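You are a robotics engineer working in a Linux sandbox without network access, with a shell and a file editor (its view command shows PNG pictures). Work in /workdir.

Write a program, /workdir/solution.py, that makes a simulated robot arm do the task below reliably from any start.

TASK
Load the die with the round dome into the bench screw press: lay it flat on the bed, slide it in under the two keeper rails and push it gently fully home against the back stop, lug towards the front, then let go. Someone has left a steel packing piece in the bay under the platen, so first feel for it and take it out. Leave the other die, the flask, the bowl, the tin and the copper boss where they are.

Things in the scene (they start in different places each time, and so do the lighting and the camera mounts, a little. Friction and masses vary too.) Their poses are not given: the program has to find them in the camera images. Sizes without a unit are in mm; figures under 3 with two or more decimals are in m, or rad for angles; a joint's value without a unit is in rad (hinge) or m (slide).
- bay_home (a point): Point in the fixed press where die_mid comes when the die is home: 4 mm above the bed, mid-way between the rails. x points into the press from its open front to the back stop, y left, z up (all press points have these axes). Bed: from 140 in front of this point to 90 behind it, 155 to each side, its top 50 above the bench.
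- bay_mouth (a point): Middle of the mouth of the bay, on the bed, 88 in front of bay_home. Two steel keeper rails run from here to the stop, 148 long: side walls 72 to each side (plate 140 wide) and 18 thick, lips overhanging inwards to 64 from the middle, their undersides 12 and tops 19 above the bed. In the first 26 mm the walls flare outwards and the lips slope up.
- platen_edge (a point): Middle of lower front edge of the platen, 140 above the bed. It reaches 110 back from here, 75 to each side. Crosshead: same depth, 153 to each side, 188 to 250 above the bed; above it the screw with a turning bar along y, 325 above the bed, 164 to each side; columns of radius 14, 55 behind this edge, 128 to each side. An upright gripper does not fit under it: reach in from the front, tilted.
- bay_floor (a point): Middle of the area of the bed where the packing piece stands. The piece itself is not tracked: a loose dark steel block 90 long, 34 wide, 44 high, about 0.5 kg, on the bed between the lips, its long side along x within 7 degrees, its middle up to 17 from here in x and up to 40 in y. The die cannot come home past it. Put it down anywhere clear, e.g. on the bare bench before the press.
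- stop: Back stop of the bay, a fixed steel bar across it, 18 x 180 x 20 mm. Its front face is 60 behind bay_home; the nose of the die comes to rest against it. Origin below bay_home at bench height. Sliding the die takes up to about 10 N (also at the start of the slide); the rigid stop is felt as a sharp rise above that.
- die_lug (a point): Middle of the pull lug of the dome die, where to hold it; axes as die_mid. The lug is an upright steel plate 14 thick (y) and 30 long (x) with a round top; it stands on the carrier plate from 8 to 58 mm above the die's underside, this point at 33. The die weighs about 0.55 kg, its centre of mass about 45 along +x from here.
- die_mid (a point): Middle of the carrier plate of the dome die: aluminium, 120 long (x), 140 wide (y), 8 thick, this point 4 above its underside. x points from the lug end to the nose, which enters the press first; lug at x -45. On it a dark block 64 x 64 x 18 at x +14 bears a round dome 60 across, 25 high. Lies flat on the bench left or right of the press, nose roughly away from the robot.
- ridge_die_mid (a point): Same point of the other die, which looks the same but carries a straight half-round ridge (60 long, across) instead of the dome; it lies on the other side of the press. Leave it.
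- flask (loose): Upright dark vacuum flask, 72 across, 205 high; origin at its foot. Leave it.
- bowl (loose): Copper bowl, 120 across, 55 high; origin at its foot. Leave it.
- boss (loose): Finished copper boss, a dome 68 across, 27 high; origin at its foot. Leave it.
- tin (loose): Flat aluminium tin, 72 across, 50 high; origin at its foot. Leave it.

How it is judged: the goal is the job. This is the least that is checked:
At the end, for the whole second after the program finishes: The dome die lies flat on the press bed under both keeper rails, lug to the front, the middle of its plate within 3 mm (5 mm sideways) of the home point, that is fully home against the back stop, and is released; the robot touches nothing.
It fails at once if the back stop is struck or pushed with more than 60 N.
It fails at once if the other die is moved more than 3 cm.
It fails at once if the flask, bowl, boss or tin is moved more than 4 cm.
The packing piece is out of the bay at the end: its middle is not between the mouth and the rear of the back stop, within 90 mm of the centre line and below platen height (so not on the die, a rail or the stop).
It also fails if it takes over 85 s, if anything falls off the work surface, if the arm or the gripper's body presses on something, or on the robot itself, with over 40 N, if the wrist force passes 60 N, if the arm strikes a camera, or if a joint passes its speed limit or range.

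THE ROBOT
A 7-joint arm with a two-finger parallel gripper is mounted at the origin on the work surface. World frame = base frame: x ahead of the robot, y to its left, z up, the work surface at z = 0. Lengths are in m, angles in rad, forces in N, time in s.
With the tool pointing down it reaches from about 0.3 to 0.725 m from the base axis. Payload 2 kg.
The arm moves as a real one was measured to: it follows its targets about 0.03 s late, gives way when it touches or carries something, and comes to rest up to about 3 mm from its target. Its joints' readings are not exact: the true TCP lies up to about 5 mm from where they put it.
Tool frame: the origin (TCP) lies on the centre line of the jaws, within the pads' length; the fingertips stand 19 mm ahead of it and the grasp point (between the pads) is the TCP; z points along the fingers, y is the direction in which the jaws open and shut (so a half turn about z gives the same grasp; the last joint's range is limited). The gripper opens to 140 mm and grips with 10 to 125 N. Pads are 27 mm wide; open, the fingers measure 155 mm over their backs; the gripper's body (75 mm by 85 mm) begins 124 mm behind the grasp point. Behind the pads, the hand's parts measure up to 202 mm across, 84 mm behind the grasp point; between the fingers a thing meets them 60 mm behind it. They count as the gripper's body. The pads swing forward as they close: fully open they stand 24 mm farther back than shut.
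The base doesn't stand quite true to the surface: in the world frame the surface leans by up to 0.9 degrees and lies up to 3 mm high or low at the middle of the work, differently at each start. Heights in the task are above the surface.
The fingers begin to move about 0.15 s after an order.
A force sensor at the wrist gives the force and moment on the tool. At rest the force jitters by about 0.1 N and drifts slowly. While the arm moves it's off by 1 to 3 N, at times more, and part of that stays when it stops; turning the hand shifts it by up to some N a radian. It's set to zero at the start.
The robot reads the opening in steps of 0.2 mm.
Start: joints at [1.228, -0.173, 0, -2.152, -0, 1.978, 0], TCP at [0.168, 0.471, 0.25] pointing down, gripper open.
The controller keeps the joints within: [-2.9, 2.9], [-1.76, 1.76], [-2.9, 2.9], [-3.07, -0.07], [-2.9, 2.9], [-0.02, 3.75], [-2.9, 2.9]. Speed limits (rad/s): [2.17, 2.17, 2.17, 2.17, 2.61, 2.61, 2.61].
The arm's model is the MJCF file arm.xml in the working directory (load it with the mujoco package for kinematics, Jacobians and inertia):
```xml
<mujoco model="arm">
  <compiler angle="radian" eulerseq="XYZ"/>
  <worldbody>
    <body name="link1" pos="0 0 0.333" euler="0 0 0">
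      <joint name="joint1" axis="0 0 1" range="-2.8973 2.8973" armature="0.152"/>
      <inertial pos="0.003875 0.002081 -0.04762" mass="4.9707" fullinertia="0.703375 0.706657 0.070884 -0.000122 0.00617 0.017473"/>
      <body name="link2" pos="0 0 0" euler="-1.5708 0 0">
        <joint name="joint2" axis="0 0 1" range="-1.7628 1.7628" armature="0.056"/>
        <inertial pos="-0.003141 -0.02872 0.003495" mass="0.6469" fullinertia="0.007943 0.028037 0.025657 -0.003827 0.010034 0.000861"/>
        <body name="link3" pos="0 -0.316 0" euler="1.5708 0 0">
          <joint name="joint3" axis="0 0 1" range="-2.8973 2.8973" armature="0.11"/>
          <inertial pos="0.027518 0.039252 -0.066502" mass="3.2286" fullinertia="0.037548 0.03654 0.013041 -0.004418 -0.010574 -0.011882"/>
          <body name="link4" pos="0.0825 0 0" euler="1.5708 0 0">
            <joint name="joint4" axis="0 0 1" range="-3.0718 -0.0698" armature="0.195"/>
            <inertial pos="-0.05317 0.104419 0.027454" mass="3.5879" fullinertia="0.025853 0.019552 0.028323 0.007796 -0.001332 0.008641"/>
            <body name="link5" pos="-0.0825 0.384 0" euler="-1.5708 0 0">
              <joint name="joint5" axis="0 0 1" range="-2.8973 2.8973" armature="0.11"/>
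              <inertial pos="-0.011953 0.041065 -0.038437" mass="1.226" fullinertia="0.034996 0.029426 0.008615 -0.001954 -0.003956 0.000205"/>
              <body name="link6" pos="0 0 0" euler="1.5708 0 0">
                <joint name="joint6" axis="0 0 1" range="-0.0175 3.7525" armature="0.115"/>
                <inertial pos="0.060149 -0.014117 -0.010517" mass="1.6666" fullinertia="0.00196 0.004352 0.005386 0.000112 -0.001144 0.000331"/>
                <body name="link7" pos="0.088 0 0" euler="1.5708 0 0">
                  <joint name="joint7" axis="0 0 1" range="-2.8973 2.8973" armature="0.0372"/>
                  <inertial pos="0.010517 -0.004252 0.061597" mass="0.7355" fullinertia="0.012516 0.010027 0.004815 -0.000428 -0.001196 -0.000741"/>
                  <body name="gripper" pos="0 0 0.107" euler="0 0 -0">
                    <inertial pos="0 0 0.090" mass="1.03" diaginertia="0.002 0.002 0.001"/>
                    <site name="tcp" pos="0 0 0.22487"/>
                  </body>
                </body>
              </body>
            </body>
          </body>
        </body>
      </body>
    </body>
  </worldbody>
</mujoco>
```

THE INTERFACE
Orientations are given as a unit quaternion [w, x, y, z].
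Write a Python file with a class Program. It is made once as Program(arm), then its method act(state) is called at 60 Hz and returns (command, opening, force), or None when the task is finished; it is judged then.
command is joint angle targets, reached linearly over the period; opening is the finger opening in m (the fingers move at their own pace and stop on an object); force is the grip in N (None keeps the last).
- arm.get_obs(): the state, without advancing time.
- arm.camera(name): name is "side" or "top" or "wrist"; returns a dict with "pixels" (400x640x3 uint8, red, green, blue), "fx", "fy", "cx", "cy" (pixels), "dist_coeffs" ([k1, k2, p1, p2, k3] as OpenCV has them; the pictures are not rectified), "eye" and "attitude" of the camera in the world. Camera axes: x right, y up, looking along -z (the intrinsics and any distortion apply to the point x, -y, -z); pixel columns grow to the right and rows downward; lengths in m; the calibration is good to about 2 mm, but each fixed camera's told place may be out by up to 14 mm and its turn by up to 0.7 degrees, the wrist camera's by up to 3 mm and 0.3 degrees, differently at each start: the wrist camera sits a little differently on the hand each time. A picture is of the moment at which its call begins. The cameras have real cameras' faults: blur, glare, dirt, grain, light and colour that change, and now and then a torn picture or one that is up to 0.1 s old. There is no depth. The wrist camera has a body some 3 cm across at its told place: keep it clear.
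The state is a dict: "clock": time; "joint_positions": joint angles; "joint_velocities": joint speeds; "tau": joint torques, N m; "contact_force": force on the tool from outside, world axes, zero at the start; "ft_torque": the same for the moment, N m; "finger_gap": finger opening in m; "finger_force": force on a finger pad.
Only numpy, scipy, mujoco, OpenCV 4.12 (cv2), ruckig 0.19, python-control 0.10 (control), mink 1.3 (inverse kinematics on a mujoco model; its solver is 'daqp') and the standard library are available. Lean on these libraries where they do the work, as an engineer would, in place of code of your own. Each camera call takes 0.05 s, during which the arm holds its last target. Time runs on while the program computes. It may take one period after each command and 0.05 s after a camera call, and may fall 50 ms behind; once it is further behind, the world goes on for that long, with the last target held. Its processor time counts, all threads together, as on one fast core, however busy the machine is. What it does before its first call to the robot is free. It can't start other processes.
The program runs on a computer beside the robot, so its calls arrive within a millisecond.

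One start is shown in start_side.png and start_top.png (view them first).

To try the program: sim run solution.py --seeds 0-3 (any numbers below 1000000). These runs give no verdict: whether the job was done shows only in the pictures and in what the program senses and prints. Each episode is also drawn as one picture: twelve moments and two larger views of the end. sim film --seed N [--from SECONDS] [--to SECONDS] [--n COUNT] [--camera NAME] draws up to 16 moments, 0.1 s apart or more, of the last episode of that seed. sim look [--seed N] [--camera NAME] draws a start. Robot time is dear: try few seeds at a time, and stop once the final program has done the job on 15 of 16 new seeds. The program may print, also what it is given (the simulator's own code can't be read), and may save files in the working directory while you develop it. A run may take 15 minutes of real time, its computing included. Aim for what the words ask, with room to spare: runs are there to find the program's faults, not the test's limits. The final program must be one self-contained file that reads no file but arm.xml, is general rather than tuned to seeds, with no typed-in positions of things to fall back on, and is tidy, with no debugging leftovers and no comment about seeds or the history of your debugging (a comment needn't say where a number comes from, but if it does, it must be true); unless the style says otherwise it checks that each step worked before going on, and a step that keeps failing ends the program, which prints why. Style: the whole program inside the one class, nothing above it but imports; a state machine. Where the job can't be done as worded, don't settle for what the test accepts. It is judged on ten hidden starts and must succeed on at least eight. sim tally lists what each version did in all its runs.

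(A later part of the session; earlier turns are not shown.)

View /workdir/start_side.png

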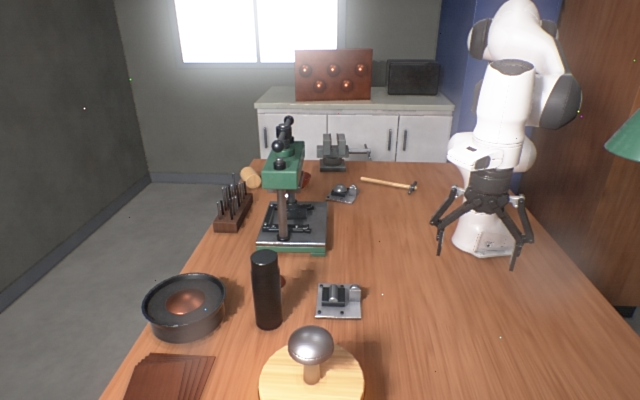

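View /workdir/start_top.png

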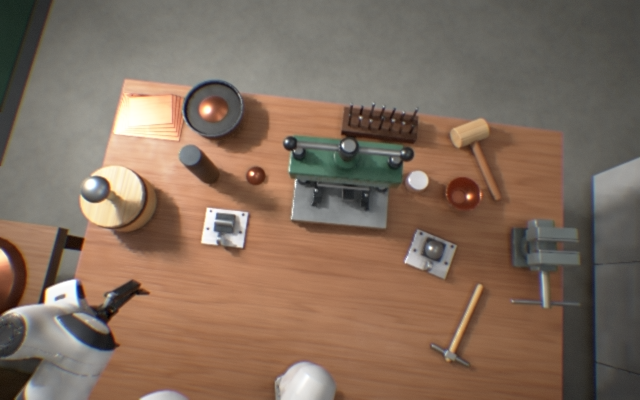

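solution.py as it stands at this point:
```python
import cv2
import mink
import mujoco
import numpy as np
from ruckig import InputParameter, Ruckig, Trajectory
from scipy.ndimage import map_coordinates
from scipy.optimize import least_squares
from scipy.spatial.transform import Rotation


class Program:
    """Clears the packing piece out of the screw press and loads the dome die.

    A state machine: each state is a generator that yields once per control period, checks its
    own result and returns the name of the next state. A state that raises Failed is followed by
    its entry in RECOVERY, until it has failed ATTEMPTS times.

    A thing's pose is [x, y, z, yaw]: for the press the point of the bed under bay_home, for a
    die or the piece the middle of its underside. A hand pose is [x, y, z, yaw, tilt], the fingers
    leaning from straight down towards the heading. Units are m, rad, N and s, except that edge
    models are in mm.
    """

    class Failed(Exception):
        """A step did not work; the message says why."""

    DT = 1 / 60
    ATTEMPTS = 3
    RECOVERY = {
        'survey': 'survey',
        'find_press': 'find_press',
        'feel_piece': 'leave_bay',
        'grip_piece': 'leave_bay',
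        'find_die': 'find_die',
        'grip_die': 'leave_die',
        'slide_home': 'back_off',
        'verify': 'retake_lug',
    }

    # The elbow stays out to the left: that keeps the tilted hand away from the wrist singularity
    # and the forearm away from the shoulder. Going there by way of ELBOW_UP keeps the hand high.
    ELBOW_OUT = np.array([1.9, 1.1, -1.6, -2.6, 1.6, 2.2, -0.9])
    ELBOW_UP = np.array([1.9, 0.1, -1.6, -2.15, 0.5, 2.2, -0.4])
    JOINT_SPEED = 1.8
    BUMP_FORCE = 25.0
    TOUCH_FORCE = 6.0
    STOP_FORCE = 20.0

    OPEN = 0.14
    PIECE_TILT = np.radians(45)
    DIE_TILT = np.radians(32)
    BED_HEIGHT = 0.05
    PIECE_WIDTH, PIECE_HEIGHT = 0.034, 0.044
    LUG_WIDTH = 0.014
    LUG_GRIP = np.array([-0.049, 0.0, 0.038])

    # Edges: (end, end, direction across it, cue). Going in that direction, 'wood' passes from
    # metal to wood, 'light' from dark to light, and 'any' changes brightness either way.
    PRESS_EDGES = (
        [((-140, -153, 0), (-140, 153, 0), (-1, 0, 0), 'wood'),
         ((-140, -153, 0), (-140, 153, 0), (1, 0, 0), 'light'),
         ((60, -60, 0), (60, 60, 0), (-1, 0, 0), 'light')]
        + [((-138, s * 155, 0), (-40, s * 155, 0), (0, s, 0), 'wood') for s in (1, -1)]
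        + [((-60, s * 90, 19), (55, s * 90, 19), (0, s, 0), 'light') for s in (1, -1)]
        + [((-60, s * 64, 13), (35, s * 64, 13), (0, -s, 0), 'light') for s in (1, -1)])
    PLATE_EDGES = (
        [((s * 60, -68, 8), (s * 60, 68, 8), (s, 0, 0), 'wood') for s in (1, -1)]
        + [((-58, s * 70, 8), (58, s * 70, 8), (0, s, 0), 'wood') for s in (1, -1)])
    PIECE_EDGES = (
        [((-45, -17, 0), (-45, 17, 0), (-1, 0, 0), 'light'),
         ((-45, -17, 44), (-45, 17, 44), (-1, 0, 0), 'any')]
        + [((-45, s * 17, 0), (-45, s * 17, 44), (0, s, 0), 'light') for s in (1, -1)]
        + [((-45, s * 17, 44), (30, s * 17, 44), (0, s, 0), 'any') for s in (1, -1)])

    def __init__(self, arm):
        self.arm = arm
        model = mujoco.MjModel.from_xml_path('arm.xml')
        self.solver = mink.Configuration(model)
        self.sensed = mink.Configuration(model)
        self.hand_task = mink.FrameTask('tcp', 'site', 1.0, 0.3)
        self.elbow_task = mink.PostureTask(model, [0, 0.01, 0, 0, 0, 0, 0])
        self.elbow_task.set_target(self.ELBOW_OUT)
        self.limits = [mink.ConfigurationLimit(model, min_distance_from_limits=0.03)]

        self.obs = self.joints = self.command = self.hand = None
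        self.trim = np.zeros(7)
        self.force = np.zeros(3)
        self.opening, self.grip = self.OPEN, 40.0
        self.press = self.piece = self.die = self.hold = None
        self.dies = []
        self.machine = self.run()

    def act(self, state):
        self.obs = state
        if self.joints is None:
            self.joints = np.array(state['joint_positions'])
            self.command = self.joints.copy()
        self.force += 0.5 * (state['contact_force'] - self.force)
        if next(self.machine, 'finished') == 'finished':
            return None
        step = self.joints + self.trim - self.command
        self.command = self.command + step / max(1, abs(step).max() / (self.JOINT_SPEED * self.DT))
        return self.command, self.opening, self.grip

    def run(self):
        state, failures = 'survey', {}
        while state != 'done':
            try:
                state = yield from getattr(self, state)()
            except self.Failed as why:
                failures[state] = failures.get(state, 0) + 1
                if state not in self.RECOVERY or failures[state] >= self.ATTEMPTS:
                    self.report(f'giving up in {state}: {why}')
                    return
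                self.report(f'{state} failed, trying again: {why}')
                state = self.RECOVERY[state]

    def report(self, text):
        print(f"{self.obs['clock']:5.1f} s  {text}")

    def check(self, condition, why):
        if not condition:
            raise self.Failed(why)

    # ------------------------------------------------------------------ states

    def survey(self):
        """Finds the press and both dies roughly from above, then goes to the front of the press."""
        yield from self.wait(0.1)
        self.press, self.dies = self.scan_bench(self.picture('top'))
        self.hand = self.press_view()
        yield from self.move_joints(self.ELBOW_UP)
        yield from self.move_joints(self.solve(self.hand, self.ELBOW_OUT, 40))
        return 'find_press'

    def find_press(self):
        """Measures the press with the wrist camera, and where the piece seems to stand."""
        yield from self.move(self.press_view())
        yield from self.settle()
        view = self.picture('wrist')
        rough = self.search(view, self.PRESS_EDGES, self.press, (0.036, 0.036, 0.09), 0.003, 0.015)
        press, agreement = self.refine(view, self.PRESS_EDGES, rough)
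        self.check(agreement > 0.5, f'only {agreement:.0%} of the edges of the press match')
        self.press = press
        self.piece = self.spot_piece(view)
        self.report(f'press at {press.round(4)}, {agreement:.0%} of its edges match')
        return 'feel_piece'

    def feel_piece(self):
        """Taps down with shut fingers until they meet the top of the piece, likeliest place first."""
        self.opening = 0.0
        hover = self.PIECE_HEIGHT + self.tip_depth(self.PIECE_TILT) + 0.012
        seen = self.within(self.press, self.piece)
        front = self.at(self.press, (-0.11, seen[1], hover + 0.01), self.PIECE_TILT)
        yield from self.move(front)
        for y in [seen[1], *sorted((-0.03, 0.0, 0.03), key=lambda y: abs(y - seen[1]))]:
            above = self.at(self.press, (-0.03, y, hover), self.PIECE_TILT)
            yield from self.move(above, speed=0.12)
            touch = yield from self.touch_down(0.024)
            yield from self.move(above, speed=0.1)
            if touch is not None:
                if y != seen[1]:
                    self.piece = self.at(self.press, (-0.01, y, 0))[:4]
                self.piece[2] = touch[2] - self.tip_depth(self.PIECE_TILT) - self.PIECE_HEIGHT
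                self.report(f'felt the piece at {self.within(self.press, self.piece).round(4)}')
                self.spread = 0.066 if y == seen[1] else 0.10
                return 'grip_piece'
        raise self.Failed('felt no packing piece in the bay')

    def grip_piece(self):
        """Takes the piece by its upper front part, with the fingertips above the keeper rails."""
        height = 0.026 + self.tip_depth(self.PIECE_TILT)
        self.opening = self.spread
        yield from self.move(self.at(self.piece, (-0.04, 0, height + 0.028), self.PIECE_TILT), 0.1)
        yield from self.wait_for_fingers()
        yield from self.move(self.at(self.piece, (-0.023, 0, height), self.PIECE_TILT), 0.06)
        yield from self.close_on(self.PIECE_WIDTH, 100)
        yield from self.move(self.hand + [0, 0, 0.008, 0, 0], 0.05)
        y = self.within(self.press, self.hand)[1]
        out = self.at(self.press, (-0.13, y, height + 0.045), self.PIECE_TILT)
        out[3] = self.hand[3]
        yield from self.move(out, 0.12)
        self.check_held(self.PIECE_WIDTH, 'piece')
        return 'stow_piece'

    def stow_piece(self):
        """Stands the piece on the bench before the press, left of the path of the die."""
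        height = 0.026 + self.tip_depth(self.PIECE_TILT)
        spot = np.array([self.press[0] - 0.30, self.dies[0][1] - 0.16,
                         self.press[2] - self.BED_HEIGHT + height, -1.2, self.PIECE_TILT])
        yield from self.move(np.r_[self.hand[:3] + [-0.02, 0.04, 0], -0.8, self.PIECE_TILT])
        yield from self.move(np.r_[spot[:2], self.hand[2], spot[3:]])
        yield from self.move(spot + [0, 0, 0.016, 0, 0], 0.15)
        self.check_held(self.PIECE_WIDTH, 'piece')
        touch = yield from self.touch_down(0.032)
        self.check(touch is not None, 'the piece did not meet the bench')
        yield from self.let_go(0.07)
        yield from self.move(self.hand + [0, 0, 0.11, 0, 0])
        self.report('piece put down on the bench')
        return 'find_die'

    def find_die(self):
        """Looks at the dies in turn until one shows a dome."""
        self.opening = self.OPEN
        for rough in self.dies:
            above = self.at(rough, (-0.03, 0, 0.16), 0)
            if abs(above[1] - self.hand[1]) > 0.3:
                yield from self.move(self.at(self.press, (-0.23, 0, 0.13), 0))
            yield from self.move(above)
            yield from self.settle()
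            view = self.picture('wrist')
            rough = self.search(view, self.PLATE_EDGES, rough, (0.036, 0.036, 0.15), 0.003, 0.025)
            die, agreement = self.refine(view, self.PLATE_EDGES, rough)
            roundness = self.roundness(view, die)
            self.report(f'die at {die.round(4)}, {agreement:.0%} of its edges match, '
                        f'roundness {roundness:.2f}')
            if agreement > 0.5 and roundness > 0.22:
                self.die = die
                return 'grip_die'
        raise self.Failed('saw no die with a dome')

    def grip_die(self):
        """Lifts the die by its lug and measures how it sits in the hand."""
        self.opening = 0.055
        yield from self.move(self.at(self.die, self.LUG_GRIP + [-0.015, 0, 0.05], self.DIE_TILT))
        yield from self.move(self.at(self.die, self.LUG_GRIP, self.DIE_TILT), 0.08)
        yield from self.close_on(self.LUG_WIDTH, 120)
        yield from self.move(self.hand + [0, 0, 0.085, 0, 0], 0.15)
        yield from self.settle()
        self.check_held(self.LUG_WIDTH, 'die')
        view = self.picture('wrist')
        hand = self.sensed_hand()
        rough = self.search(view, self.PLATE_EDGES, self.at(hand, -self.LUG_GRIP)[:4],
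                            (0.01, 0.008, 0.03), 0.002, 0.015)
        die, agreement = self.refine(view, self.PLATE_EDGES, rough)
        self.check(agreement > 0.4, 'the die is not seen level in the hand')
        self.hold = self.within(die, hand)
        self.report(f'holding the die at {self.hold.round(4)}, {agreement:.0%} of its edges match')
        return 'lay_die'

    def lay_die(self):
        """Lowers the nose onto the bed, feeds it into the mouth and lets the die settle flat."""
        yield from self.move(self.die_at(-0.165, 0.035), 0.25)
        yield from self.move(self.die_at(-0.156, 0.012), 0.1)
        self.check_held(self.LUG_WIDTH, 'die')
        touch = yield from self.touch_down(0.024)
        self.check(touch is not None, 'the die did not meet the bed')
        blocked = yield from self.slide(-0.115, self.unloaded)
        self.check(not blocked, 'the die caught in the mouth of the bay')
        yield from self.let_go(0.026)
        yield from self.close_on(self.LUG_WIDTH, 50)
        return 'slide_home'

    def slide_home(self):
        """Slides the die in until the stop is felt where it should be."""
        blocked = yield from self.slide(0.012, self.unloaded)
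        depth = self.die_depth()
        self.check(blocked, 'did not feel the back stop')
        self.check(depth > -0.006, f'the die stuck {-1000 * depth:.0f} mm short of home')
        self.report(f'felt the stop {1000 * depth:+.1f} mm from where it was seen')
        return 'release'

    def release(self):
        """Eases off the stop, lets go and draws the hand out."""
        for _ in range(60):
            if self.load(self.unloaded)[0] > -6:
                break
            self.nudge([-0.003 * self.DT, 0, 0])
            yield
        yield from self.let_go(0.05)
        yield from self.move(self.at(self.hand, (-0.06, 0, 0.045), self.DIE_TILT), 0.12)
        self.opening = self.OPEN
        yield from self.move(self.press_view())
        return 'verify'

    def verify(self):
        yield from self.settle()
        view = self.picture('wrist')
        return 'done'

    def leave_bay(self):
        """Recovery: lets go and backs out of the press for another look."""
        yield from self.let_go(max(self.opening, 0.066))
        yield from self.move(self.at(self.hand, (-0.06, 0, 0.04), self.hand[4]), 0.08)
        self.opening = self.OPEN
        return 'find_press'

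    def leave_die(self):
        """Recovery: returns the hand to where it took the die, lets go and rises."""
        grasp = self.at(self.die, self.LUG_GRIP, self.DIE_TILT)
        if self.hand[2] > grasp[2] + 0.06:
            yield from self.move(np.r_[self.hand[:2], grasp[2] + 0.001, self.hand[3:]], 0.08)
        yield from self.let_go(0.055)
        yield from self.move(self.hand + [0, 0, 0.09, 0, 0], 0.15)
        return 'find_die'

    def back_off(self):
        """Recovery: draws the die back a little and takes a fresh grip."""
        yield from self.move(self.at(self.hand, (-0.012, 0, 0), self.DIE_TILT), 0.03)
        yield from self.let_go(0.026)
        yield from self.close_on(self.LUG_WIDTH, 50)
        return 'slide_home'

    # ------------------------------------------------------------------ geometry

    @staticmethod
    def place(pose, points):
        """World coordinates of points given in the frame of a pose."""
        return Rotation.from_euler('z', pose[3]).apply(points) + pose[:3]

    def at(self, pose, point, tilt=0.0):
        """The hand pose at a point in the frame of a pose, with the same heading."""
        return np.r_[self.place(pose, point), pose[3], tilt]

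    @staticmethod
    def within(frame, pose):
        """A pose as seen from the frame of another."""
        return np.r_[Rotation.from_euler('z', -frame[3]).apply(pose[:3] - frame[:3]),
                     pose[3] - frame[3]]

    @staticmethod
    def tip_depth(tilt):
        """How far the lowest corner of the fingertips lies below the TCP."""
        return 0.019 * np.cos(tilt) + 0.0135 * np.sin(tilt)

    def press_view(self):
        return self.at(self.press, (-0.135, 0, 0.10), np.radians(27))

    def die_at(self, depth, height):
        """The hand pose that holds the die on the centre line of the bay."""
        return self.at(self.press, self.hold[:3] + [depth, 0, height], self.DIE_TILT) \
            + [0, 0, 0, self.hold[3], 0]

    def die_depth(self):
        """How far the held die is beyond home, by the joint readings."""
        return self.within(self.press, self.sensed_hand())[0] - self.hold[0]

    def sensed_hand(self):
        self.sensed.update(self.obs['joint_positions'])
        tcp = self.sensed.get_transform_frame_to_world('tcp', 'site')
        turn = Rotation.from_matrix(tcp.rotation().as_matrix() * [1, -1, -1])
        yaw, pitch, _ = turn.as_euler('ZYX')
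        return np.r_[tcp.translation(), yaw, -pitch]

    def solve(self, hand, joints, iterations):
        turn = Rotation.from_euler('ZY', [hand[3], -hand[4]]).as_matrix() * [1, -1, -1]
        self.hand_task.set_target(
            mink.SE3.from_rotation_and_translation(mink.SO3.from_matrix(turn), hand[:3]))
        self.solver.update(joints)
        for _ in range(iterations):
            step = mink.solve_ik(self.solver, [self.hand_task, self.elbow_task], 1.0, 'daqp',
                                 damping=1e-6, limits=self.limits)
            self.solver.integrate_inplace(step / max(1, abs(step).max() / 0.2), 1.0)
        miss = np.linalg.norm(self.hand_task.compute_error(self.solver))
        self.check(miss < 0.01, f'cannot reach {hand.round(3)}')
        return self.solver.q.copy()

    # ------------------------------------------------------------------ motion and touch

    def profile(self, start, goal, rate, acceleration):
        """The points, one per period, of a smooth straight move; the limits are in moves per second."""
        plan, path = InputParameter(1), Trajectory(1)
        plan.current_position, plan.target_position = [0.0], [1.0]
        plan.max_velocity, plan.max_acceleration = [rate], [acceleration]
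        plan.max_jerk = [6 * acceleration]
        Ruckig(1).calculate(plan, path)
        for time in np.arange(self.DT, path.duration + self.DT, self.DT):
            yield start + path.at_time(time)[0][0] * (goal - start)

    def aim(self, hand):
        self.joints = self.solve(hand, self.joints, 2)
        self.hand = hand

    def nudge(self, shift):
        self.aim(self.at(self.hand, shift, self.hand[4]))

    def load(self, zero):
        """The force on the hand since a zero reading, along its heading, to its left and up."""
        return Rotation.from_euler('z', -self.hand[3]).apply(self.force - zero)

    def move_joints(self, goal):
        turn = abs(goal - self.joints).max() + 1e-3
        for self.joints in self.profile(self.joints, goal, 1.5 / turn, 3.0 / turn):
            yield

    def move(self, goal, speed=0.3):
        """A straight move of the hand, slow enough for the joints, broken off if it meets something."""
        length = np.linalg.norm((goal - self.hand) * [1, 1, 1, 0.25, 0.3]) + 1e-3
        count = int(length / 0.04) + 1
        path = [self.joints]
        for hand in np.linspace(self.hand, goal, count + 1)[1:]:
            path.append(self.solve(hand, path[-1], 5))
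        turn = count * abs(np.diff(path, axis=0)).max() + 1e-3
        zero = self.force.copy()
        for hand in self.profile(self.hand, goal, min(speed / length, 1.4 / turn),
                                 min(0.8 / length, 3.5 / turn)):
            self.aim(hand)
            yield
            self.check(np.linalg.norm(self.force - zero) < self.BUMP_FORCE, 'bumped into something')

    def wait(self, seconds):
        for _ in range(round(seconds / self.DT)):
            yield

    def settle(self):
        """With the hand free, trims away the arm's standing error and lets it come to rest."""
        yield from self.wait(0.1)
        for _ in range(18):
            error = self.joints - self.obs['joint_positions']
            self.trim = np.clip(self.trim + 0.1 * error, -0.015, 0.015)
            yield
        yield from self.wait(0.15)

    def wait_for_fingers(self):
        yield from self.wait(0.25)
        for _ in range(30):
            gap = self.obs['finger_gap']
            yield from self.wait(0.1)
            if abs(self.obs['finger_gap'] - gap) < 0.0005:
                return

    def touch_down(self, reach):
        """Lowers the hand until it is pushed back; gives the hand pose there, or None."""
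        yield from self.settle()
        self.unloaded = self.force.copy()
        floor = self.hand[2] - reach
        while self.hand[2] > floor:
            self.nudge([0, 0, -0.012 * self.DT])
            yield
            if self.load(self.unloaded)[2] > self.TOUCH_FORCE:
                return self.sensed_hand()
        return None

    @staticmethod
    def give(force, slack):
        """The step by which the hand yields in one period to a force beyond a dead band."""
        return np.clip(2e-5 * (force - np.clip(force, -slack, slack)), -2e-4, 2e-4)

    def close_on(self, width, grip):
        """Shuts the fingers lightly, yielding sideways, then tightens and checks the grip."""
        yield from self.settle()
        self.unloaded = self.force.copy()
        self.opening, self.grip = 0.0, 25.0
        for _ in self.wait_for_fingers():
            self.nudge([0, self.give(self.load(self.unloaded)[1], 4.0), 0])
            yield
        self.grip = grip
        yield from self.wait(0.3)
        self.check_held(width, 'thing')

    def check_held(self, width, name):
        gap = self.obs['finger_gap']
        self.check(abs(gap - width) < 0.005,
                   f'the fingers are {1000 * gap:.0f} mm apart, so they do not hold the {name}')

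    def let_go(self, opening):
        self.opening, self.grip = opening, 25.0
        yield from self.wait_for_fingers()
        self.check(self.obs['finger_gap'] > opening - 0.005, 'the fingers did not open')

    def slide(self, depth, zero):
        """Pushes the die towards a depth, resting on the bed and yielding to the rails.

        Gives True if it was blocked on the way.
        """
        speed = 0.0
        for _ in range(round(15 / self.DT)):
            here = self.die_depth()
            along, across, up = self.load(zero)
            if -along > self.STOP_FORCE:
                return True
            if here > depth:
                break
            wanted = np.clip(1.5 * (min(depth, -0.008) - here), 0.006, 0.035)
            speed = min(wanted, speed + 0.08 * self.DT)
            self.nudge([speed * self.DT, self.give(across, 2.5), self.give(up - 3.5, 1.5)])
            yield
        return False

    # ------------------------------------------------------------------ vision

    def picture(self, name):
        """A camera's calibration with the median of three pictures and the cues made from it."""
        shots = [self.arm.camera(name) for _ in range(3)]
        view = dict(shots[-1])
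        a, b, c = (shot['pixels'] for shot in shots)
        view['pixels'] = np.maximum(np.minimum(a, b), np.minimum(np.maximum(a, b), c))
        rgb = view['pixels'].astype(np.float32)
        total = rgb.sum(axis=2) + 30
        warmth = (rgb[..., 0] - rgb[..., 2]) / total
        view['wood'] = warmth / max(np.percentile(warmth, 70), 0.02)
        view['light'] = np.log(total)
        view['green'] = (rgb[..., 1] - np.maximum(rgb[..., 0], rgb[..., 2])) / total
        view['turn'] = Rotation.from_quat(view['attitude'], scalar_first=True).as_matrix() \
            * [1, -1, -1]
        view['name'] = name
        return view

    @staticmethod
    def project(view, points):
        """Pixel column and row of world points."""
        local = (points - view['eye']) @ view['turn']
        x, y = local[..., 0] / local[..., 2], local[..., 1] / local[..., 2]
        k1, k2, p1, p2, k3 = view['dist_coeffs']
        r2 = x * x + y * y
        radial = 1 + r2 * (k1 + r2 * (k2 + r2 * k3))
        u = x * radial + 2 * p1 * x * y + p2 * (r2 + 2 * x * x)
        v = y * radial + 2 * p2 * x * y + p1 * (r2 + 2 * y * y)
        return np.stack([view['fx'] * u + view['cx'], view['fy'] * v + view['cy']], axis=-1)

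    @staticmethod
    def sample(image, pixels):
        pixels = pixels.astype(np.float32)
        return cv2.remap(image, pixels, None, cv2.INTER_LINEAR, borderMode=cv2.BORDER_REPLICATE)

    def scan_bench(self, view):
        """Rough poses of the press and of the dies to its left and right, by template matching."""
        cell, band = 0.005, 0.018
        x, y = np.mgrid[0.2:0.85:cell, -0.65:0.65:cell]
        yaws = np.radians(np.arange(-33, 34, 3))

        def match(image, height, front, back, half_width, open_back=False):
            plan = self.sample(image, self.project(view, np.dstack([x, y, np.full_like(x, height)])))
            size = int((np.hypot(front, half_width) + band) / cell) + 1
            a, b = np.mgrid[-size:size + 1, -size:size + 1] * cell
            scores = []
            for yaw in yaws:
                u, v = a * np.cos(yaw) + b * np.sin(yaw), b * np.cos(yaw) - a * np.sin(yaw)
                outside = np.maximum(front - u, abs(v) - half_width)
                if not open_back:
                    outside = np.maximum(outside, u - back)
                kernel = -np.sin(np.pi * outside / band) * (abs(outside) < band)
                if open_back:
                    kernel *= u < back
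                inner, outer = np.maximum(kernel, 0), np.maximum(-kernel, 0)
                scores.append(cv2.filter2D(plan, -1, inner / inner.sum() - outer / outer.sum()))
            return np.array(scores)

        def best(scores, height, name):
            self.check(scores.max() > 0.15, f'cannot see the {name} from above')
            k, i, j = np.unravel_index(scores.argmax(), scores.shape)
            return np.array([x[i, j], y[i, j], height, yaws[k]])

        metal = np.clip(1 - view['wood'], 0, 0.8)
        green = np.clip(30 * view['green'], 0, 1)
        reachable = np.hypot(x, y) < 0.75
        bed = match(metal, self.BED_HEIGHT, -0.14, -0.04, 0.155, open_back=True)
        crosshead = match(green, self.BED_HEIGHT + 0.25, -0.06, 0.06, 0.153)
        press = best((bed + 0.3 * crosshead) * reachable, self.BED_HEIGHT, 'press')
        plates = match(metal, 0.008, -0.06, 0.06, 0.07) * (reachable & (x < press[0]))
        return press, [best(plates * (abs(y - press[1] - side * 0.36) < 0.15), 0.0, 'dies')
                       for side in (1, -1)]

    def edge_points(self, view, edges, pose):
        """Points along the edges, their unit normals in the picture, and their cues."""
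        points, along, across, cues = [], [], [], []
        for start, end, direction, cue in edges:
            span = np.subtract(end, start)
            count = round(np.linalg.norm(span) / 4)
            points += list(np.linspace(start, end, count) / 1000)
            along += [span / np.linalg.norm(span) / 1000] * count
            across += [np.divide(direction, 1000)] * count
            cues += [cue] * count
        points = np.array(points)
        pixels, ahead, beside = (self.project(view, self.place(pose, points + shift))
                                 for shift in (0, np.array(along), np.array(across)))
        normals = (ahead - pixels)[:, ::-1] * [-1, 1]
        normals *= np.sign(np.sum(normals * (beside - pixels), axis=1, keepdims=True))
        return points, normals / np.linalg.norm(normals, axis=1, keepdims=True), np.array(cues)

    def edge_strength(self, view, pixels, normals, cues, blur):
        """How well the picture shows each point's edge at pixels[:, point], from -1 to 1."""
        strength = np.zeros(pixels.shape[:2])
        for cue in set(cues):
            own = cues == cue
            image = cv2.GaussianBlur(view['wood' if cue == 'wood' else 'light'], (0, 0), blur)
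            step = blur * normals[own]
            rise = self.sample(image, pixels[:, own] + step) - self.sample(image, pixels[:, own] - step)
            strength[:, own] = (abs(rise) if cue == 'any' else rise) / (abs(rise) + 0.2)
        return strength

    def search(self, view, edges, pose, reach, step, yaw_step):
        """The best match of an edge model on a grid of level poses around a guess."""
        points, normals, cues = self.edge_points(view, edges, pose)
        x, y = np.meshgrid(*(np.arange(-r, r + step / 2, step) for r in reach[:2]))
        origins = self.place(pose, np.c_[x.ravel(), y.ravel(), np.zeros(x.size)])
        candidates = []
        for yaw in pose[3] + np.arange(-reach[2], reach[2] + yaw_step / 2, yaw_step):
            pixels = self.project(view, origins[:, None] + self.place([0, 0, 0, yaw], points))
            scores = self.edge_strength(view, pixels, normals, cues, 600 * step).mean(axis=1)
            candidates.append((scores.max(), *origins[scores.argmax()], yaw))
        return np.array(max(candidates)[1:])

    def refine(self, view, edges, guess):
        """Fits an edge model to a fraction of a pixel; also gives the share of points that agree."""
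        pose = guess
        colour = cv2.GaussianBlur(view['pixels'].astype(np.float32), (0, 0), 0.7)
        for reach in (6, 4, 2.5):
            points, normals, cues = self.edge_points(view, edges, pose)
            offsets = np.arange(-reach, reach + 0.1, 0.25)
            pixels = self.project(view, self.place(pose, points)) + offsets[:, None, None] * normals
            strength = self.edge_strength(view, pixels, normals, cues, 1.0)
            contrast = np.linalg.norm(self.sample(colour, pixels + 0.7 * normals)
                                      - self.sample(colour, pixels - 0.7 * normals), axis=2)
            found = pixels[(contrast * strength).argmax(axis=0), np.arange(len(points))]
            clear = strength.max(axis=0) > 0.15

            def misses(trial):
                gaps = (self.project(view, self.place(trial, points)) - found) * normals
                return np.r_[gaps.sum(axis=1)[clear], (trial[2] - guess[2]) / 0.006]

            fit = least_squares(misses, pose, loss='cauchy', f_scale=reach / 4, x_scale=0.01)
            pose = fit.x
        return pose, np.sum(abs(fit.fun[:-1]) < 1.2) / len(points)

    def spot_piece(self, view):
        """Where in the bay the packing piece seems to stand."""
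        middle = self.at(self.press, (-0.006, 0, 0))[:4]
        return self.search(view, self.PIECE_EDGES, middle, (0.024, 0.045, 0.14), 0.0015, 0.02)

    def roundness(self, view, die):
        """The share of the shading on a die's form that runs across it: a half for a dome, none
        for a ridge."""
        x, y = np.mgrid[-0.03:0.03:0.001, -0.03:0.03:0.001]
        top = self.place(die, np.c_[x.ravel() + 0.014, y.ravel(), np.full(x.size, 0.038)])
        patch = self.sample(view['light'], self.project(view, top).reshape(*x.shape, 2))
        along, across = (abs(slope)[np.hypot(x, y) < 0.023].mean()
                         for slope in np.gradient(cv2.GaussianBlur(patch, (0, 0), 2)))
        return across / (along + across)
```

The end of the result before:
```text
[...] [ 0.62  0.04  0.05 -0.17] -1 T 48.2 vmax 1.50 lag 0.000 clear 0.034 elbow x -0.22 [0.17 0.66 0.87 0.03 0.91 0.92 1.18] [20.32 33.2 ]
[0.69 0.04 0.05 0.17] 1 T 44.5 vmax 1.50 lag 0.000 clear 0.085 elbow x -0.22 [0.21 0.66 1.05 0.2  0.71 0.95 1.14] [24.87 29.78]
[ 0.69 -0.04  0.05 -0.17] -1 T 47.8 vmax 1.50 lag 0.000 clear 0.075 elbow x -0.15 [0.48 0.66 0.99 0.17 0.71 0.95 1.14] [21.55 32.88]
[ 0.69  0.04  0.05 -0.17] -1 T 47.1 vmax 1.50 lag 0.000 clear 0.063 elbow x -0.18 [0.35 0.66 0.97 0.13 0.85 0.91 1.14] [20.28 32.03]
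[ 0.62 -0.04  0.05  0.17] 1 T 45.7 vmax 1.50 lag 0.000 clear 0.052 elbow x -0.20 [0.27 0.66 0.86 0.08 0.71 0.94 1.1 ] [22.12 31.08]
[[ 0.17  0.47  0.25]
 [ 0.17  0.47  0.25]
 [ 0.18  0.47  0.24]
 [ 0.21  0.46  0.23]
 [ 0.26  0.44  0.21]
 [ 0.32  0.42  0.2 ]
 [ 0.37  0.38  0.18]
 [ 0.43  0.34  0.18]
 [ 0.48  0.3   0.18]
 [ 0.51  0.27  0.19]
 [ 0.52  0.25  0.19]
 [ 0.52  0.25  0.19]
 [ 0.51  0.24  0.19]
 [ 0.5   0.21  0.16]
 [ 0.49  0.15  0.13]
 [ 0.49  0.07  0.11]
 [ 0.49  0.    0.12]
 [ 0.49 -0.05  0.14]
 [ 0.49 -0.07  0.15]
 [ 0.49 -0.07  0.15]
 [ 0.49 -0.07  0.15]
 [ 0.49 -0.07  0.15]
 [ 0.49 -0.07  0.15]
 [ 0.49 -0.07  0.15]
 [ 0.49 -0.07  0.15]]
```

```bash
cd /workdir; python - <<'E'
s=open('solution.py').read()
s=s.replace("np.array([1.9, 0.1, -1.6, -2.15, 0.5, 2.2, -0.4])","np.array([1.9, 0.1, -1.6, -2.3, 0.2, 2.1, -0.2])")
s=s.replace("""        self.hand = self.press_view()
""","""        self.hand = self.stand_off()
""")
s=s.replace("self.move(self.at(self.press, (-0.23, 0, 0.13), 0))","self.move(self.stand_off())")
s=s.replace("""    def press_view(self):""","""    def stand_off(self):
        return self.at(self.press, (-0.20, 0, 0.17))

    def press_view(self):""")
s=s.replace("DIE_TILT = np.radians(32)","DIE_TILT = np.radians(30)").replace("[0, 0, 0.085, 0, 0]","[0, 0, 0.095, 0, 0]").replace("self.die_at(-0.165, 0.035)","self.die_at(-0.156, 0.045)")
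open('solution.py','w').write(s)
E
python dev/tp.py
cat > dev/mk.sh <<'E'
sed 's/^class Program:/class Base:/' solution.py > dev/run.py
cat >> dev/run.py <<'F'

import pickle
class Program(Base):
    def __init__(s, arm):
        super().__init__(arm); s.log=[]; s.pics=[]; s.tag=None
    def picture(s,n):
        v=super().picture(n)
        if s.tag is None: s.tag='%d'%(abs(v['eye'][0])*1e7); print('tag',s.tag)
        s.pics.append(dict(t=s.obs['clock'],state=s.where(),hand=s.sensed_hand(),press=s.press,cam={k:v[k] for k in ('pixels','fx','fy','cx','cy','dist_coeffs','eye','attitude')}))
        return v
    def where(s):
        g=s.machine; n=[]
        while g is not None and hasattr(g,'gi_code'): n.append(g.gi_code.co_name); g=g.gi_yieldfrom
        return '/'.join(n[1:])
    def act(s,st):
        r=super().act(st)
        s.log.append((st['clock'],s.where(),s.sensed_hand(),s.hand,st['contact_force'],st['ft_torque'],st['finger_gap'],st['finger_force'],getattr(s,'unloaded',None)))
        if r is None: pickle.dump(dict(log=s.log,pics=s.pics,press=s.press,hold=s.hold),open('data/run_%s.pkl'%s.tag,'wb'))
        return r
F
E
sh dev/mk.sh
```

```text
[0.69 0.04 0.05 0.17] -1 T 48.6 vmax 1.50 lag 0.000 clear 0.087 elbow x -0.17 [0.39 0.66 0.94 0.21 0.71 0.95 1.27] [22.2  33.57]
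[0.69 0.04 0.05 0.17] -1 T 49.5 vmax 1.50 lag 0.000 clear 0.112 elbow x -0.16 [0.45 0.66 0.97 0.3  0.72 0.95 0.75] [22.75 36.02]
[ 0.69 -0.04  0.05  0.17] -1 T 49.6 vmax 1.50 lag 0.000 clear 0.124 elbow x -0.14 [0.54 0.66 0.98 0.32 0.7  0.95 1.14] [22.5  34.88]
[ 0.62 -0.04  0.05 -0.17] 1 T 44.0 vmax 1.50 lag 0.000 clear 0.053 elbow x -0.21 [0.2  0.66 0.85 0.1  0.78 0.94 1.22] [21.3  29.43]
[0.62 0.04 0.05 0.17] -1 T 50.4 vmax 1.50 lag 0.000 clear 0.052 elbow x -0.22 [0.17 0.66 0.85 0.1  0.7  0.94 0.73] [22.75 36.73]
[0.62 0.04 0.05 0.17] -1 T 49.7 vmax 1.50 lag 0.000 clear 0.052 elbow x -0.18 [0.36 0.66 0.83 0.09 0.7  0.94 1.1 ] [22.62 35.03]
[ 0.69 -0.04  0.05  0.17] 1 T 45.3 vmax 1.50 lag 0.000 clear 0.109 elbow x -0.16 [0.46 0.66 0.99 0.28 0.72 0.95 1.23] [22.28 30.52]
[ 0.69 -0.04  0.05 -0.17] 1 T 44.7 vmax 1.50 lag 0.000 clear 0.114 elbow x -0.14 [0.54 0.66 0.97 0.3  0.77 0.95 1.14] [29.35 30.88]
[ 0.69  0.04  0.05 -0.17] 1 T 44.0 vmax 1.50 lag 0.000 clear 0.126 elbow x -0.19 [0.35 0.66 0.99 0.34 0.81 0.95 1.14] [28.65 29.63]
[ 0.62  0.04  0.05 -0.17] -1 T 49.1 vmax 1.50 lag 0.000 clear 0.048 elbow x -0.22 [0.17 0.66 0.85 0.07 0.92 0.92 1.22] [21.23 34.18]
[0.69 0.04 0.05 0.17] 1 T 45.5 vmax 1.50 lag 0.000 clear 0.099 elbow x -0.21 [0.22 0.66 0.97 0.25 0.71 0.95 1.14] [28.85 30.63]
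[ 0.69 -0.04  0.05 -0.17] -1 T 48.8 vmax 1.50 lag 0.000 clear 0.087 elbow x -0.15 [0.48 0.66 0.96 0.21 0.71 0.95 1.14] [22.47 33.85]
[ 0.69  0.04  0.05 -0.17] -1 T 48.2 vmax 1.50 lag 0.000 clear 0.076 elbow x -0.18 [0.35 0.66 0.95 0.17 0.91 0.91 1.14] [21.2  33.02]
[ 0.62 -0.04  0.05  0.17] 1 T 46.6 vmax 1.50 lag 0.000 clear 0.064 elbow x -0.20 [0.27 0.66 0.85 0.13 0.71 0.94 1.1 ] [23.05 31.98]
[[ 0.17  0.47  0.25]
 [ 0.17  0.47  0.25]
 [ 0.19  0.46  0.24]
 [ 0.22  0.44  0.22]
 [ 0.26  0.41  0.19]
 [ 0.3   0.36  0.16]
 [ 0.34  0.31  0.14]
 [ 0.38  0.25  0.12]
 [ 0.4   0.2   0.11]
 [ 0.42  0.17  0.11]
 [ 0.42  0.16  0.11]
 [ 0.42  0.16  0.11]
 [ 0.42  0.14  0.11]
 [ 0.42  0.1   0.12]
 [ 0.41  0.04  0.13]
 [ 0.41 -0.02  0.16]
 [ 0.42 -0.06  0.19]
 [ 0.42 -0.07  0.21]
 [ 0.43 -0.08  0.22]
 [ 0.43 -0.08  0.22]
 [ 0.43 -0.08  0.22]
 [ 0.44 -0.08  0.21]
 [ 0.46 -0.07  0.19]
 [ 0.47 -0.07  0.17]
 [ 0.49 -0.07  0.16]]
```

```bash
cd /workdir; sed -i 's/np.array(\[1.9, 0.1, -1.6, -2.3, 0.2, 2.1, -0.2\])/np.array([1.9, 0.1, -1.6, -2.1, 0.2, 1.9, -0.2])/' solution.py; python dev/tp.py | tail -25 | head -20; sh dev/mk.sh; sim run dev/run.py --seeds 0
```

```text
[[ 0.17  0.47  0.25]
 [ 0.17  0.47  0.25]
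 [ 0.19  0.46  0.24]
 [ 0.22  0.44  0.23]
 [ 0.27  0.41  0.21]
 [ 0.31  0.37  0.19]
 [ 0.36  0.32  0.18]
 [ 0.39  0.27  0.17]
 [ 0.42  0.22  0.18]
 [ 0.44  0.19  0.18]
 [ 0.45  0.18  0.18]
 [ 0.45  0.18  0.18]
 [ 0.44  0.17  0.18]
 [ 0.44  0.13  0.18]
 [ 0.43  0.07  0.17]
 [ 0.42  0.    0.18]
 [ 0.42 -0.04  0.2 ]
 [ 0.43 -0.07  0.21]
 [ 0.43 -0.08  0.22]
 [ 0.43 -0.08  0.22]
seed 0: ran (37.81 s, 1.38 s of it while the program computed)
  peaks (forces smoothed over 0.04 s; joint_speed as a share of its limit): {'wrist_N': 6.45, 'joint_speed': 0.71}
  printed:
    tag 3169992
      5.2 s  press at [ 0.6651 -0.0206  0.0545 -0.155 ], 65% of its edges match
     10.2 s  felt the piece at [ 0.0075  0.0345 -0.0011  0.1   ]
     13.3 s  grip_piece failed, trying again: the fingers are 29 mm apart, so they do not hold the thing
     16.6 s  press at [ 0.6648 -0.0206  0.0547 -0.1538], 66% of its edges match
     21.9 s  felt the piece at [ 0.009   0.0345 -0.0013  0.06  ]
     24.9 s  grip_piece failed, trying again: the fingers are 29 mm apart, so they do not hold the thing
     28.2 s  press at [ 0.665  -0.0206  0.0545 -0.1546], 71% of its edges match
     33.5 s  felt the piece at [-0.0105  0.0345 -0.0011  0.06  ]
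     36.5 s  giving up in grip_piece: the fingers are 28 mm apart, so they do not hold the thing
seed 0 drawn, picture: /workdir/pics/film_15_0.png
1 run
```

View /workdir/pics/film_15_0.png

```bash
cd /workdir; cat > dev/lg.py <<'E'
import sys,pickle,numpy as np
sys.path.insert(0,'.')
from solution import Program as P
from scipy.spatial.transform import Rotation as R
np.set_printoptions(precision=1,suppress=True,linewidth=200,sign=' ',floatmode='fixed')
d=pickle.load(open('data/run_%s.pkl'%sys.argv[1],'rb'));a,b,n=map(float,sys.argv[2:5]);pr=d['press'];r=R.from_euler('z',-pr[3])
for t,w,h,c,f,m,g,ff,z in [l for l in d['log'] if a<=l[0]<=b][::int(n)]:
    if c is None: continue
    print('%.2f %-30s'%(t,w[:30]),P.within(pr,h)*1e3,'err',np.r_[r.apply(h[:3]-c[:3]),h[4]-c[4]]*1e3,'F',r.apply(f-(0 if z is None else z)),'M',r.apply(m)*10,'g %.1f %.0f'%(g*1e3,ff))
E
python dev/lg.py 3169992 8.3 13.4 5
```

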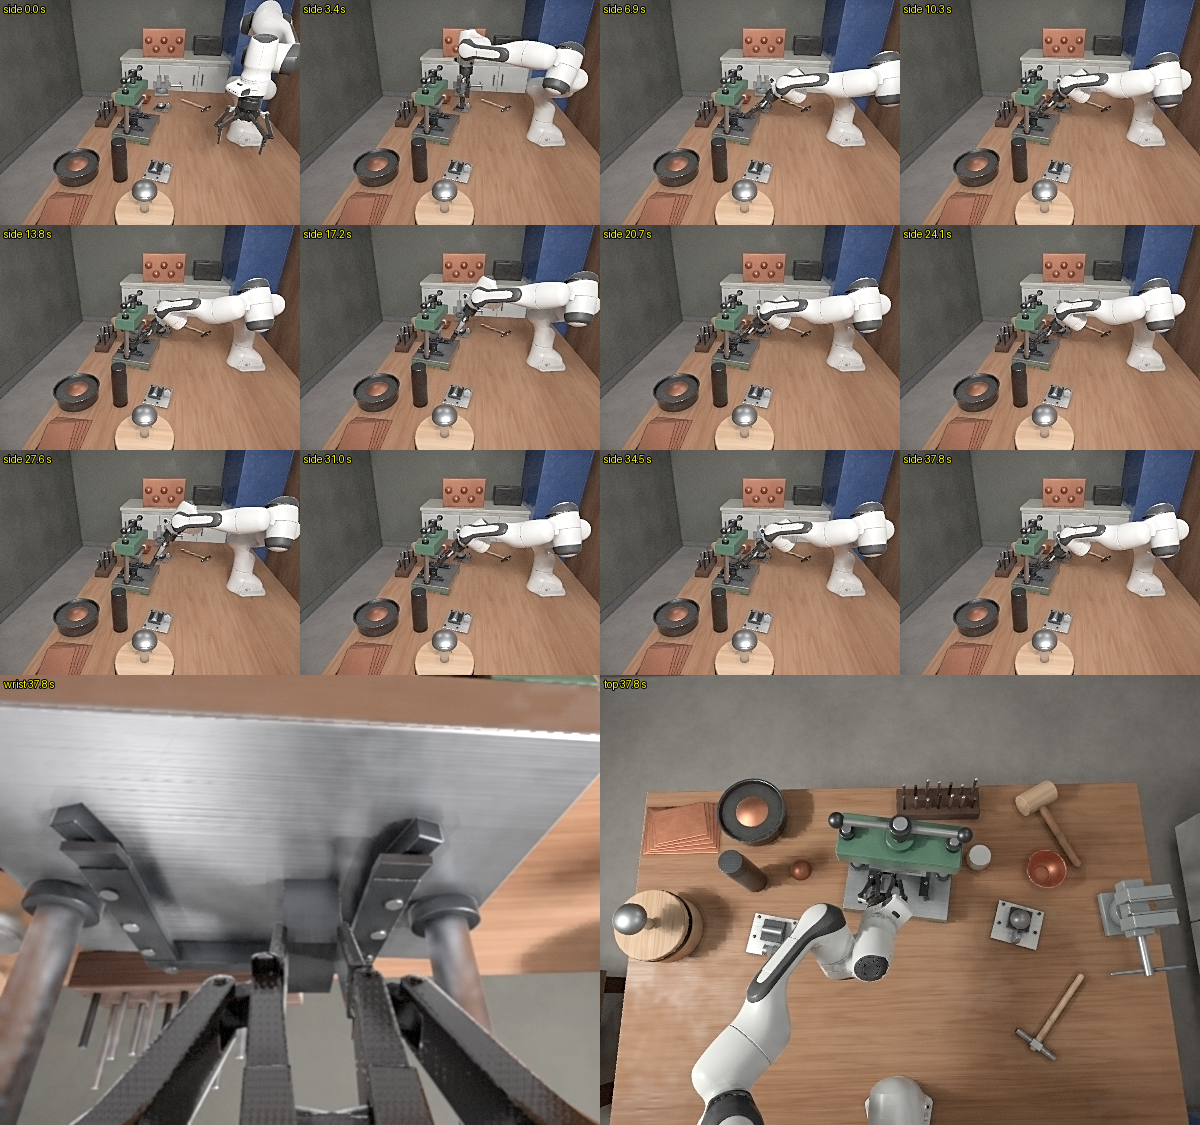

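```text
8.30 feel_piece/touch_down          [-30.2  34.1  79.0   0.3] err [-0.3 -0.4  1.4  0.8] F [ 0.1 -0.0  0.1] M [-0.7 13.0 -2.2] g 0.0 0
8.38 feel_piece/touch_down          [-30.4  34.2  78.4  -1.0] err [-0.5 -0.3  1.8  0.4] F [-0.2 -0.1  0.4] M [-0.6 12.9 -2.1] g 0.0 0
8.47 feel_piece/touch_down          [-30.8  34.4  76.8  -2.9] err [-0.8 -0.2  1.3 -1.0] F [-0.3 -0.1  0.0] M [-0.6 13.2 -2.1] g 0.0 0
8.55 feel_piece/touch_down          [-31.0  34.3  75.5  -2.9] err [-1.1 -0.2  0.9 -1.9] F [-0.1 -0.0 -0.1] M [-0.6 13.2 -2.1] g 0.0 0
8.63 feel_piece/touch_down          [-31.1  34.3  74.6  -3.0] err [-1.1 -0.2  1.0 -1.9] F [-0.1 -0.3 -0.2] M [-0.7 13.2 -2.2] g 0.0 0
8.72 feel_piece/touch_down          [-31.0  34.3  73.7  -2.9] err [-1.0 -0.3  1.1 -1.8] F [-0.0 -0.2  0.3] M [-0.7 13.1 -2.2] g 0.0 0
8.80 feel_piece/touch_down          [-31.0  34.3  72.7  -2.9] err [-1.0 -0.2  1.1 -1.8] F [ 0.1 -0.0 -0.0] M [-0.6 13.2 -2.1] g 0.0 0
8.88 feel_piece/touch_down          [-31.0  34.3  71.6  -2.9] err [-1.1 -0.2  1.0 -1.8] F [-0.1 -0.0 -0.1] M [-0.6 13.1 -2.1] g 0.0 0
8.97 feel_piece/touch_down          [-31.0  34.3  70.6  -2.8] err [-1.1 -0.2  1.0 -1.8] F [-0.3 -0.4  0.3] M [-0.7 13.2 -2.1] g 0.0 0
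9.05 feel_piece/touch_down          [-31.0  34.3  69.6  -2.9] err [-1.1 -0.2  1.1 -1.8] F [-0.3 -0.4  0.1] M [-0.8 13.2 -2.0] g 0.0 0
9.13 feel_piece/touch_down          [-31.0  34.3  68.6  -2.8] err [-1.0 -0.2  1.1 -1.8] F [-0.2 -0.2  0.2] M [-0.6 13.2 -2.2] g 0.0 0
9.22 feel_piece/touch_down          [-31.0  34.3  67.6  -2.8] err [-1.0 -0.2  1.1 -1.8] F [-0.2 -0.4  0.1] M [-0.6 13.1 -2.2] g 0.0 0
9.30 feel_piece/touch_down          [-31.0  34.3  66.6  -2.8] err [-1.0 -0.2  1.1 -1.8] F [-0.1 -0.2  0.2] M [-0.6 13.0 -2.1] g 0.0 0
9.38 feel_piece/touch_down          [-30.7  34.3  66.4  -2.9] err [-0.8 -0.2  1.8 -0.4] F [-0.9  0.1  1.8] M [-0.5 11.9 -1.9] g -0.0 1
9.47 feel_piece/touch_down          [-30.7  34.3  66.2  -2.9] err [-0.8 -0.2  2.7  0.9] F [-1.5 -0.0  3.0] M [-0.2  9.9 -1.7] g -0.0 1
9.55 feel_piece/touch_down          [-30.5  34.3  66.1  -2.9] err [-0.6 -0.3  3.5  2.5] F [-1.8  0.1  4.0] M [-0.1  8.1 -1.7] g -0.0 2
9.63 feel_piece/touch_down          [-30.2  34.2  66.0  -3.1] err [-0.2 -0.3  4.4  4.2] F [-1.8  0.0  5.2] M [-0.1  5.9 -1.7] g -0.0 3
9.72 feel_piece/move                [-29.7  34.1  65.9  -3.2] err [ 0.2 -0.4  5.1  5.8] F [-2.3 -0.1  6.2] M [-0.0  3.6 -1.7] g -0.0 3
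9.80 feel_piece/move                [-29.4  34.1  65.9  -3.2] err [ 0.5 -0.5  4.4  6.9] F [-2.1  0.0  6.0] M [-0.1  4.1 -1.7] g -0.0 3
9.88 feel_piece/move                [-29.3  34.0  66.1  -3.1] err [ 0.6 -0.6  1.0  7.1] F [-1.8 -0.1  3.4] M [ 0.1  8.6 -1.5] g -0.0 2
9.97 feel_piece/move                [-29.2  33.7  67.2  -0.3] err [ 0.7 -0.8 -3.7  4.5] F [-0.9 -0.2 -1.5] M [-0.6 14.8 -2.1] g 0.0 0
10.05 feel_piece/move                [-28.2  33.3  72.6  -1.0] err [ 1.7 -1.2 -3.6  3.9] F [-0.2  0.4 -0.8] M [-0.8 13.7 -2.2] g 0.0 0
10.13 feel_piece/move                [-27.3  33.7  79.6  -1.0] err [ 2.6 -0.8  0.9  6.2] F [ 0.5  0.2  0.9] M [-0.7 11.5 -2.2] g 0.0 0
10.22 feel_piece/move                [-28.3  34.3  81.3  -0.9] err [ 1.7 -0.2  2.3  5.4] F [-0.3 -0.0  0.9] M [-0.6 12.3 -2.1] g 0.0 0
10.30 grip_piece/move                [-29.5  34.2  79.8  -0.3] err [ 0.5 -0.3  0.9  2.9] F [-0.1 -0.3 -0.1] M [-0.7 13.7 -2.1] g 0.0 0
10.38 grip_piece/move                [-29.9  34.1  79.3   0.9] err [ 0.3 -0.1  0.6  1.8] F [-0.1 -0.2  0.2] M [-0.7 12.8 -2.5] g 0.0 0
10.47 grip_piece/move                [-30.5  34.7  78.4  17.2] err [ 0.1  1.3  0.3 -0.7] F [ 0.3  1.2  0.0] M [-0.2 13.1 -1.6] g 18.2 0
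10.55 grip_piece/move                [-31.2  34.4  77.5  40.3] err [-0.1  2.0  0.2 -1.3] F [-0.0  1.0  0.2] M [-0.3 13.2 -1.4] g 39.0 0
10.63 grip_piece/move                [-31.9  32.0  76.8  65.1] err [-0.1  0.5  0.3 -1.3] F [ 0.0 -0.2  0.2] M [-1.4 13.3 -2.1] g 60.0 0
10.72 grip_piece/move                [-32.0  29.6  76.3  85.2] err [ 0.1 -1.2  0.2 -1.3] F [-0.3 -0.4  0.6] M [-2.3 13.2 -2.6] g 65.9 0
10.80 grip_piece/move                [-31.8  28.5  76.1  95.1] err [ 0.4 -2.0  0.2 -1.0] F [-0.4 -0.4  0.0] M [-2.4 13.1 -2.5] g 65.9 0
10.88 grip_piece/wait_for_fingers/wa [-31.7  28.9  76.1  97.5] err [ 0.5 -1.6  0.2 -0.7] F [-0.3  0.4  0.5] M [-2.1 12.9 -2.4] g 65.9 0
10.97 grip_piece/wait_for_fingers/wa [-31.9  30.0  76.1  99.3] err [ 0.3 -0.5  0.2 -0.7] F [-0.3  0.9 -0.2] M [-1.7 13.4 -1.8] g 65.9 0
11.05 grip_piece/wait_for_fingers/wa [-32.0  30.4  76.1  99.9] err [ 0.2 -0.1  0.2 -0.7] F [-0.1  0.6 -0.2] M [-1.9 13.1 -2.0] g 65.9 0
11.13 grip_piece/wait_for_fingers/wa [-32.0  30.4  76.1  99.8] err [ 0.2 -0.2  0.2 -0.7] F [-0.2  0.4 -0.2] M [-2.0 13.2 -2.1] g 65.9 0
11.22 grip_piece/wait_for_fingers/wa [-32.0  30.4  76.0  99.8] err [ 0.2 -0.2  0.2 -0.7] F [-0.4  0.6 -0.3] M [-1.9 13.2 -2.0] g 65.9 0
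11.30 grip_piece/move                [-32.0  30.4  76.0  99.8] err [-0.0 -0.2  0.5 -0.7] F [-0.3  0.5 -0.1] M [-2.0 13.3 -2.1] g 65.9 0
11.38 grip_piece/move                [-32.0  30.5  75.9  98.4] err [-1.5 -0.2  2.9 -0.3] F [-0.5  0.3  0.6] M [-1.9 12.6 -2.1] g 65.9 0
11.47 grip_piece/move                [-31.7  31.2  73.1  97.6] err [-3.6  0.3  4.1 -1.2] F [-0.9  0.3  0.2] M [-1.9 13.0 -2.0] g 65.9 0
11.55 grip_piece/move                [-29.7  31.8  67.9  97.8] err [-4.1  0.6  3.1 -2.4] F [-0.7  0.8 -0.1] M [-1.7 13.5 -1.8] g 65.9 0
11.63 grip_piece/move                [-26.3  31.4  63.1  97.5] err [-3.2 -0.0  2.4 -2.7] F [-0.4  0.3  0.4] M [-2.0 13.3 -2.0] g 65.9 0
11.72 grip_piece/move                [-23.0  31.1  59.3  97.2] err [-2.4 -0.6  2.7 -2.4] F [-0.0  0.1  0.3] M [-2.0 12.9 -2.2] g 65.9 0
11.80 grip_piece/move                [-20.4  31.3  55.4  97.3] err [-2.4 -0.7  2.9 -2.2] F [-0.2  0.4  0.3] M [-2.1 12.9 -2.1] g 65.9 0
11.88 grip_piece/move                [-18.4  31.8  51.2  97.6] err [-2.4 -0.3  2.2 -2.4] F [-0.3  0.2 -0.4] M [-2.0 13.2 -2.0] g 65.9 0
11.97 grip_piece/move                [-16.5  32.1  48.0  97.7] err [-1.2 -0.2  0.1 -2.5] F [ 0.1  0.7 -0.9] M [-1.8 13.6 -1.9] g 65.9 0
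12.05 grip_piece/close_on/settle/wai [-15.5  31.6  47.5  97.5] err [-0.2 -0.6 -0.4 -2.0] F [-0.1  0.3 -0.2] M [-2.3 12.8 -2.5] g 65.9 0
12.13 grip_piece/close_on/settle     [-15.4  31.4  47.8  97.4] err [-0.0 -0.8 -0.1 -1.6] F [-0.4  0.5 -0.2] M [-1.9 13.3 -2.0] g 65.9 0
12.22 grip_piece/close_on/settle     [-15.4  31.5  47.8  98.3] err [-0.1 -0.8 -0.1 -1.6] F [-0.4  0.5  0.0] M [-2.1 13.2 -2.1] g 65.9 0
12.30 grip_piece/close_on/settle     [-15.3  31.9  47.9  99.0] err [-0.0 -0.4 -0.0 -0.8] F [-0.5  0.6 -0.1] M [-1.9 13.2 -2.0] g 65.9 0
12.38 grip_piece/close_on/settle     [-15.3  32.2  48.1  99.5] err [ 0.0 -0.0  0.2 -0.0] F [-0.5  0.8  0.1] M [-1.9 13.1 -2.0] g 65.9 0
12.47 grip_piece/close_on/settle/wai [-15.3  32.3  48.2  99.7] err [ 0.0  0.0  0.3  0.2] F [-0.5  0.8  0.1] M [-1.9 13.2 -1.9] g 65.9 0
12.55 grip_piece/close_on/settle/wai [-15.3  32.3  48.2  99.7] err [-0.0  0.0  0.3  0.2] F [-0.3  0.6  0.1] M [-1.9 13.2 -2.0] g 65.9 0
12.63 grip_piece/close_on            [-15.3  32.3  48.2  99.7] err [ 0.0  0.0  0.3  0.2] F [-0.1 -0.0  0.2] M [-2.0 13.1 -2.0] g 65.9 0
12.72 grip_piece/close_on            [-15.3  32.3  48.2  99.7] err [ 0.0  0.0  0.3  0.2] F [-0.0  0.0 -0.1] M [-2.0 13.2 -2.1] g 65.9 0
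12.80 grip_piece/close_on            [-15.3  32.3  48.2  99.7] err [ 0.0  0.0  0.3  0.2] F [ 0.1  0.1  0.0] M [-1.9 13.2 -2.0] g 52.0 0
12.88 grip_piece/close_on            [-15.2  31.5  48.6  99.2] err [ 0.2 -0.8  0.7  1.3] F [ 3.2  2.7 -0.9] M [ 8.5  7.3  6.4] g 32.6 29
12.97 grip_piece/close_on            [-15.1  31.9  48.6  99.1] err [ 0.2 -0.4  0.7  1.6] F [ 0.1 -0.8  0.5] M [-2.6 12.7 -3.4] g 32.6 29
13.05 grip_piece/close_on/wait       [-15.0  31.8  49.0  98.6] err [ 0.4 -0.4  1.1  2.5] F [ 3.0 -1.6 -0.5] M [-6.2 11.3 -7.7] g 28.7 104
13.13 grip_piece/close_on/wait       [-15.0  31.9  48.9  99.0] err [ 0.3 -0.3  1.0  2.5] F [-0.1 -0.6  1.2] M [-2.0 12.2 -3.1] g 28.7 104
13.22 grip_piece/close_on/wait       [-15.0  32.0  48.9  99.0] err [ 0.3 -0.3  1.0  2.5] F [-0.3 -0.6  1.3] M [-1.9 12.1 -3.0] g 28.7 104
13.30 grip_piece/close_on/wait       [-15.0  32.0  48.9  99.0] err [ 0.3 -0.3  1.0  2.5] F [-0.2 -0.6  1.1] M [-2.0 12.0 -3.1] g 28.7 104
13.38 leave_bay/let_go/wait_for_fing [-15.0  32.0  48.9  99.1] err [ 0.3 -0.3  1.0  2.5] F [-0.2 -0.5  1.2] M [-1.9 12.1 -3.0] g 28.7 104
```

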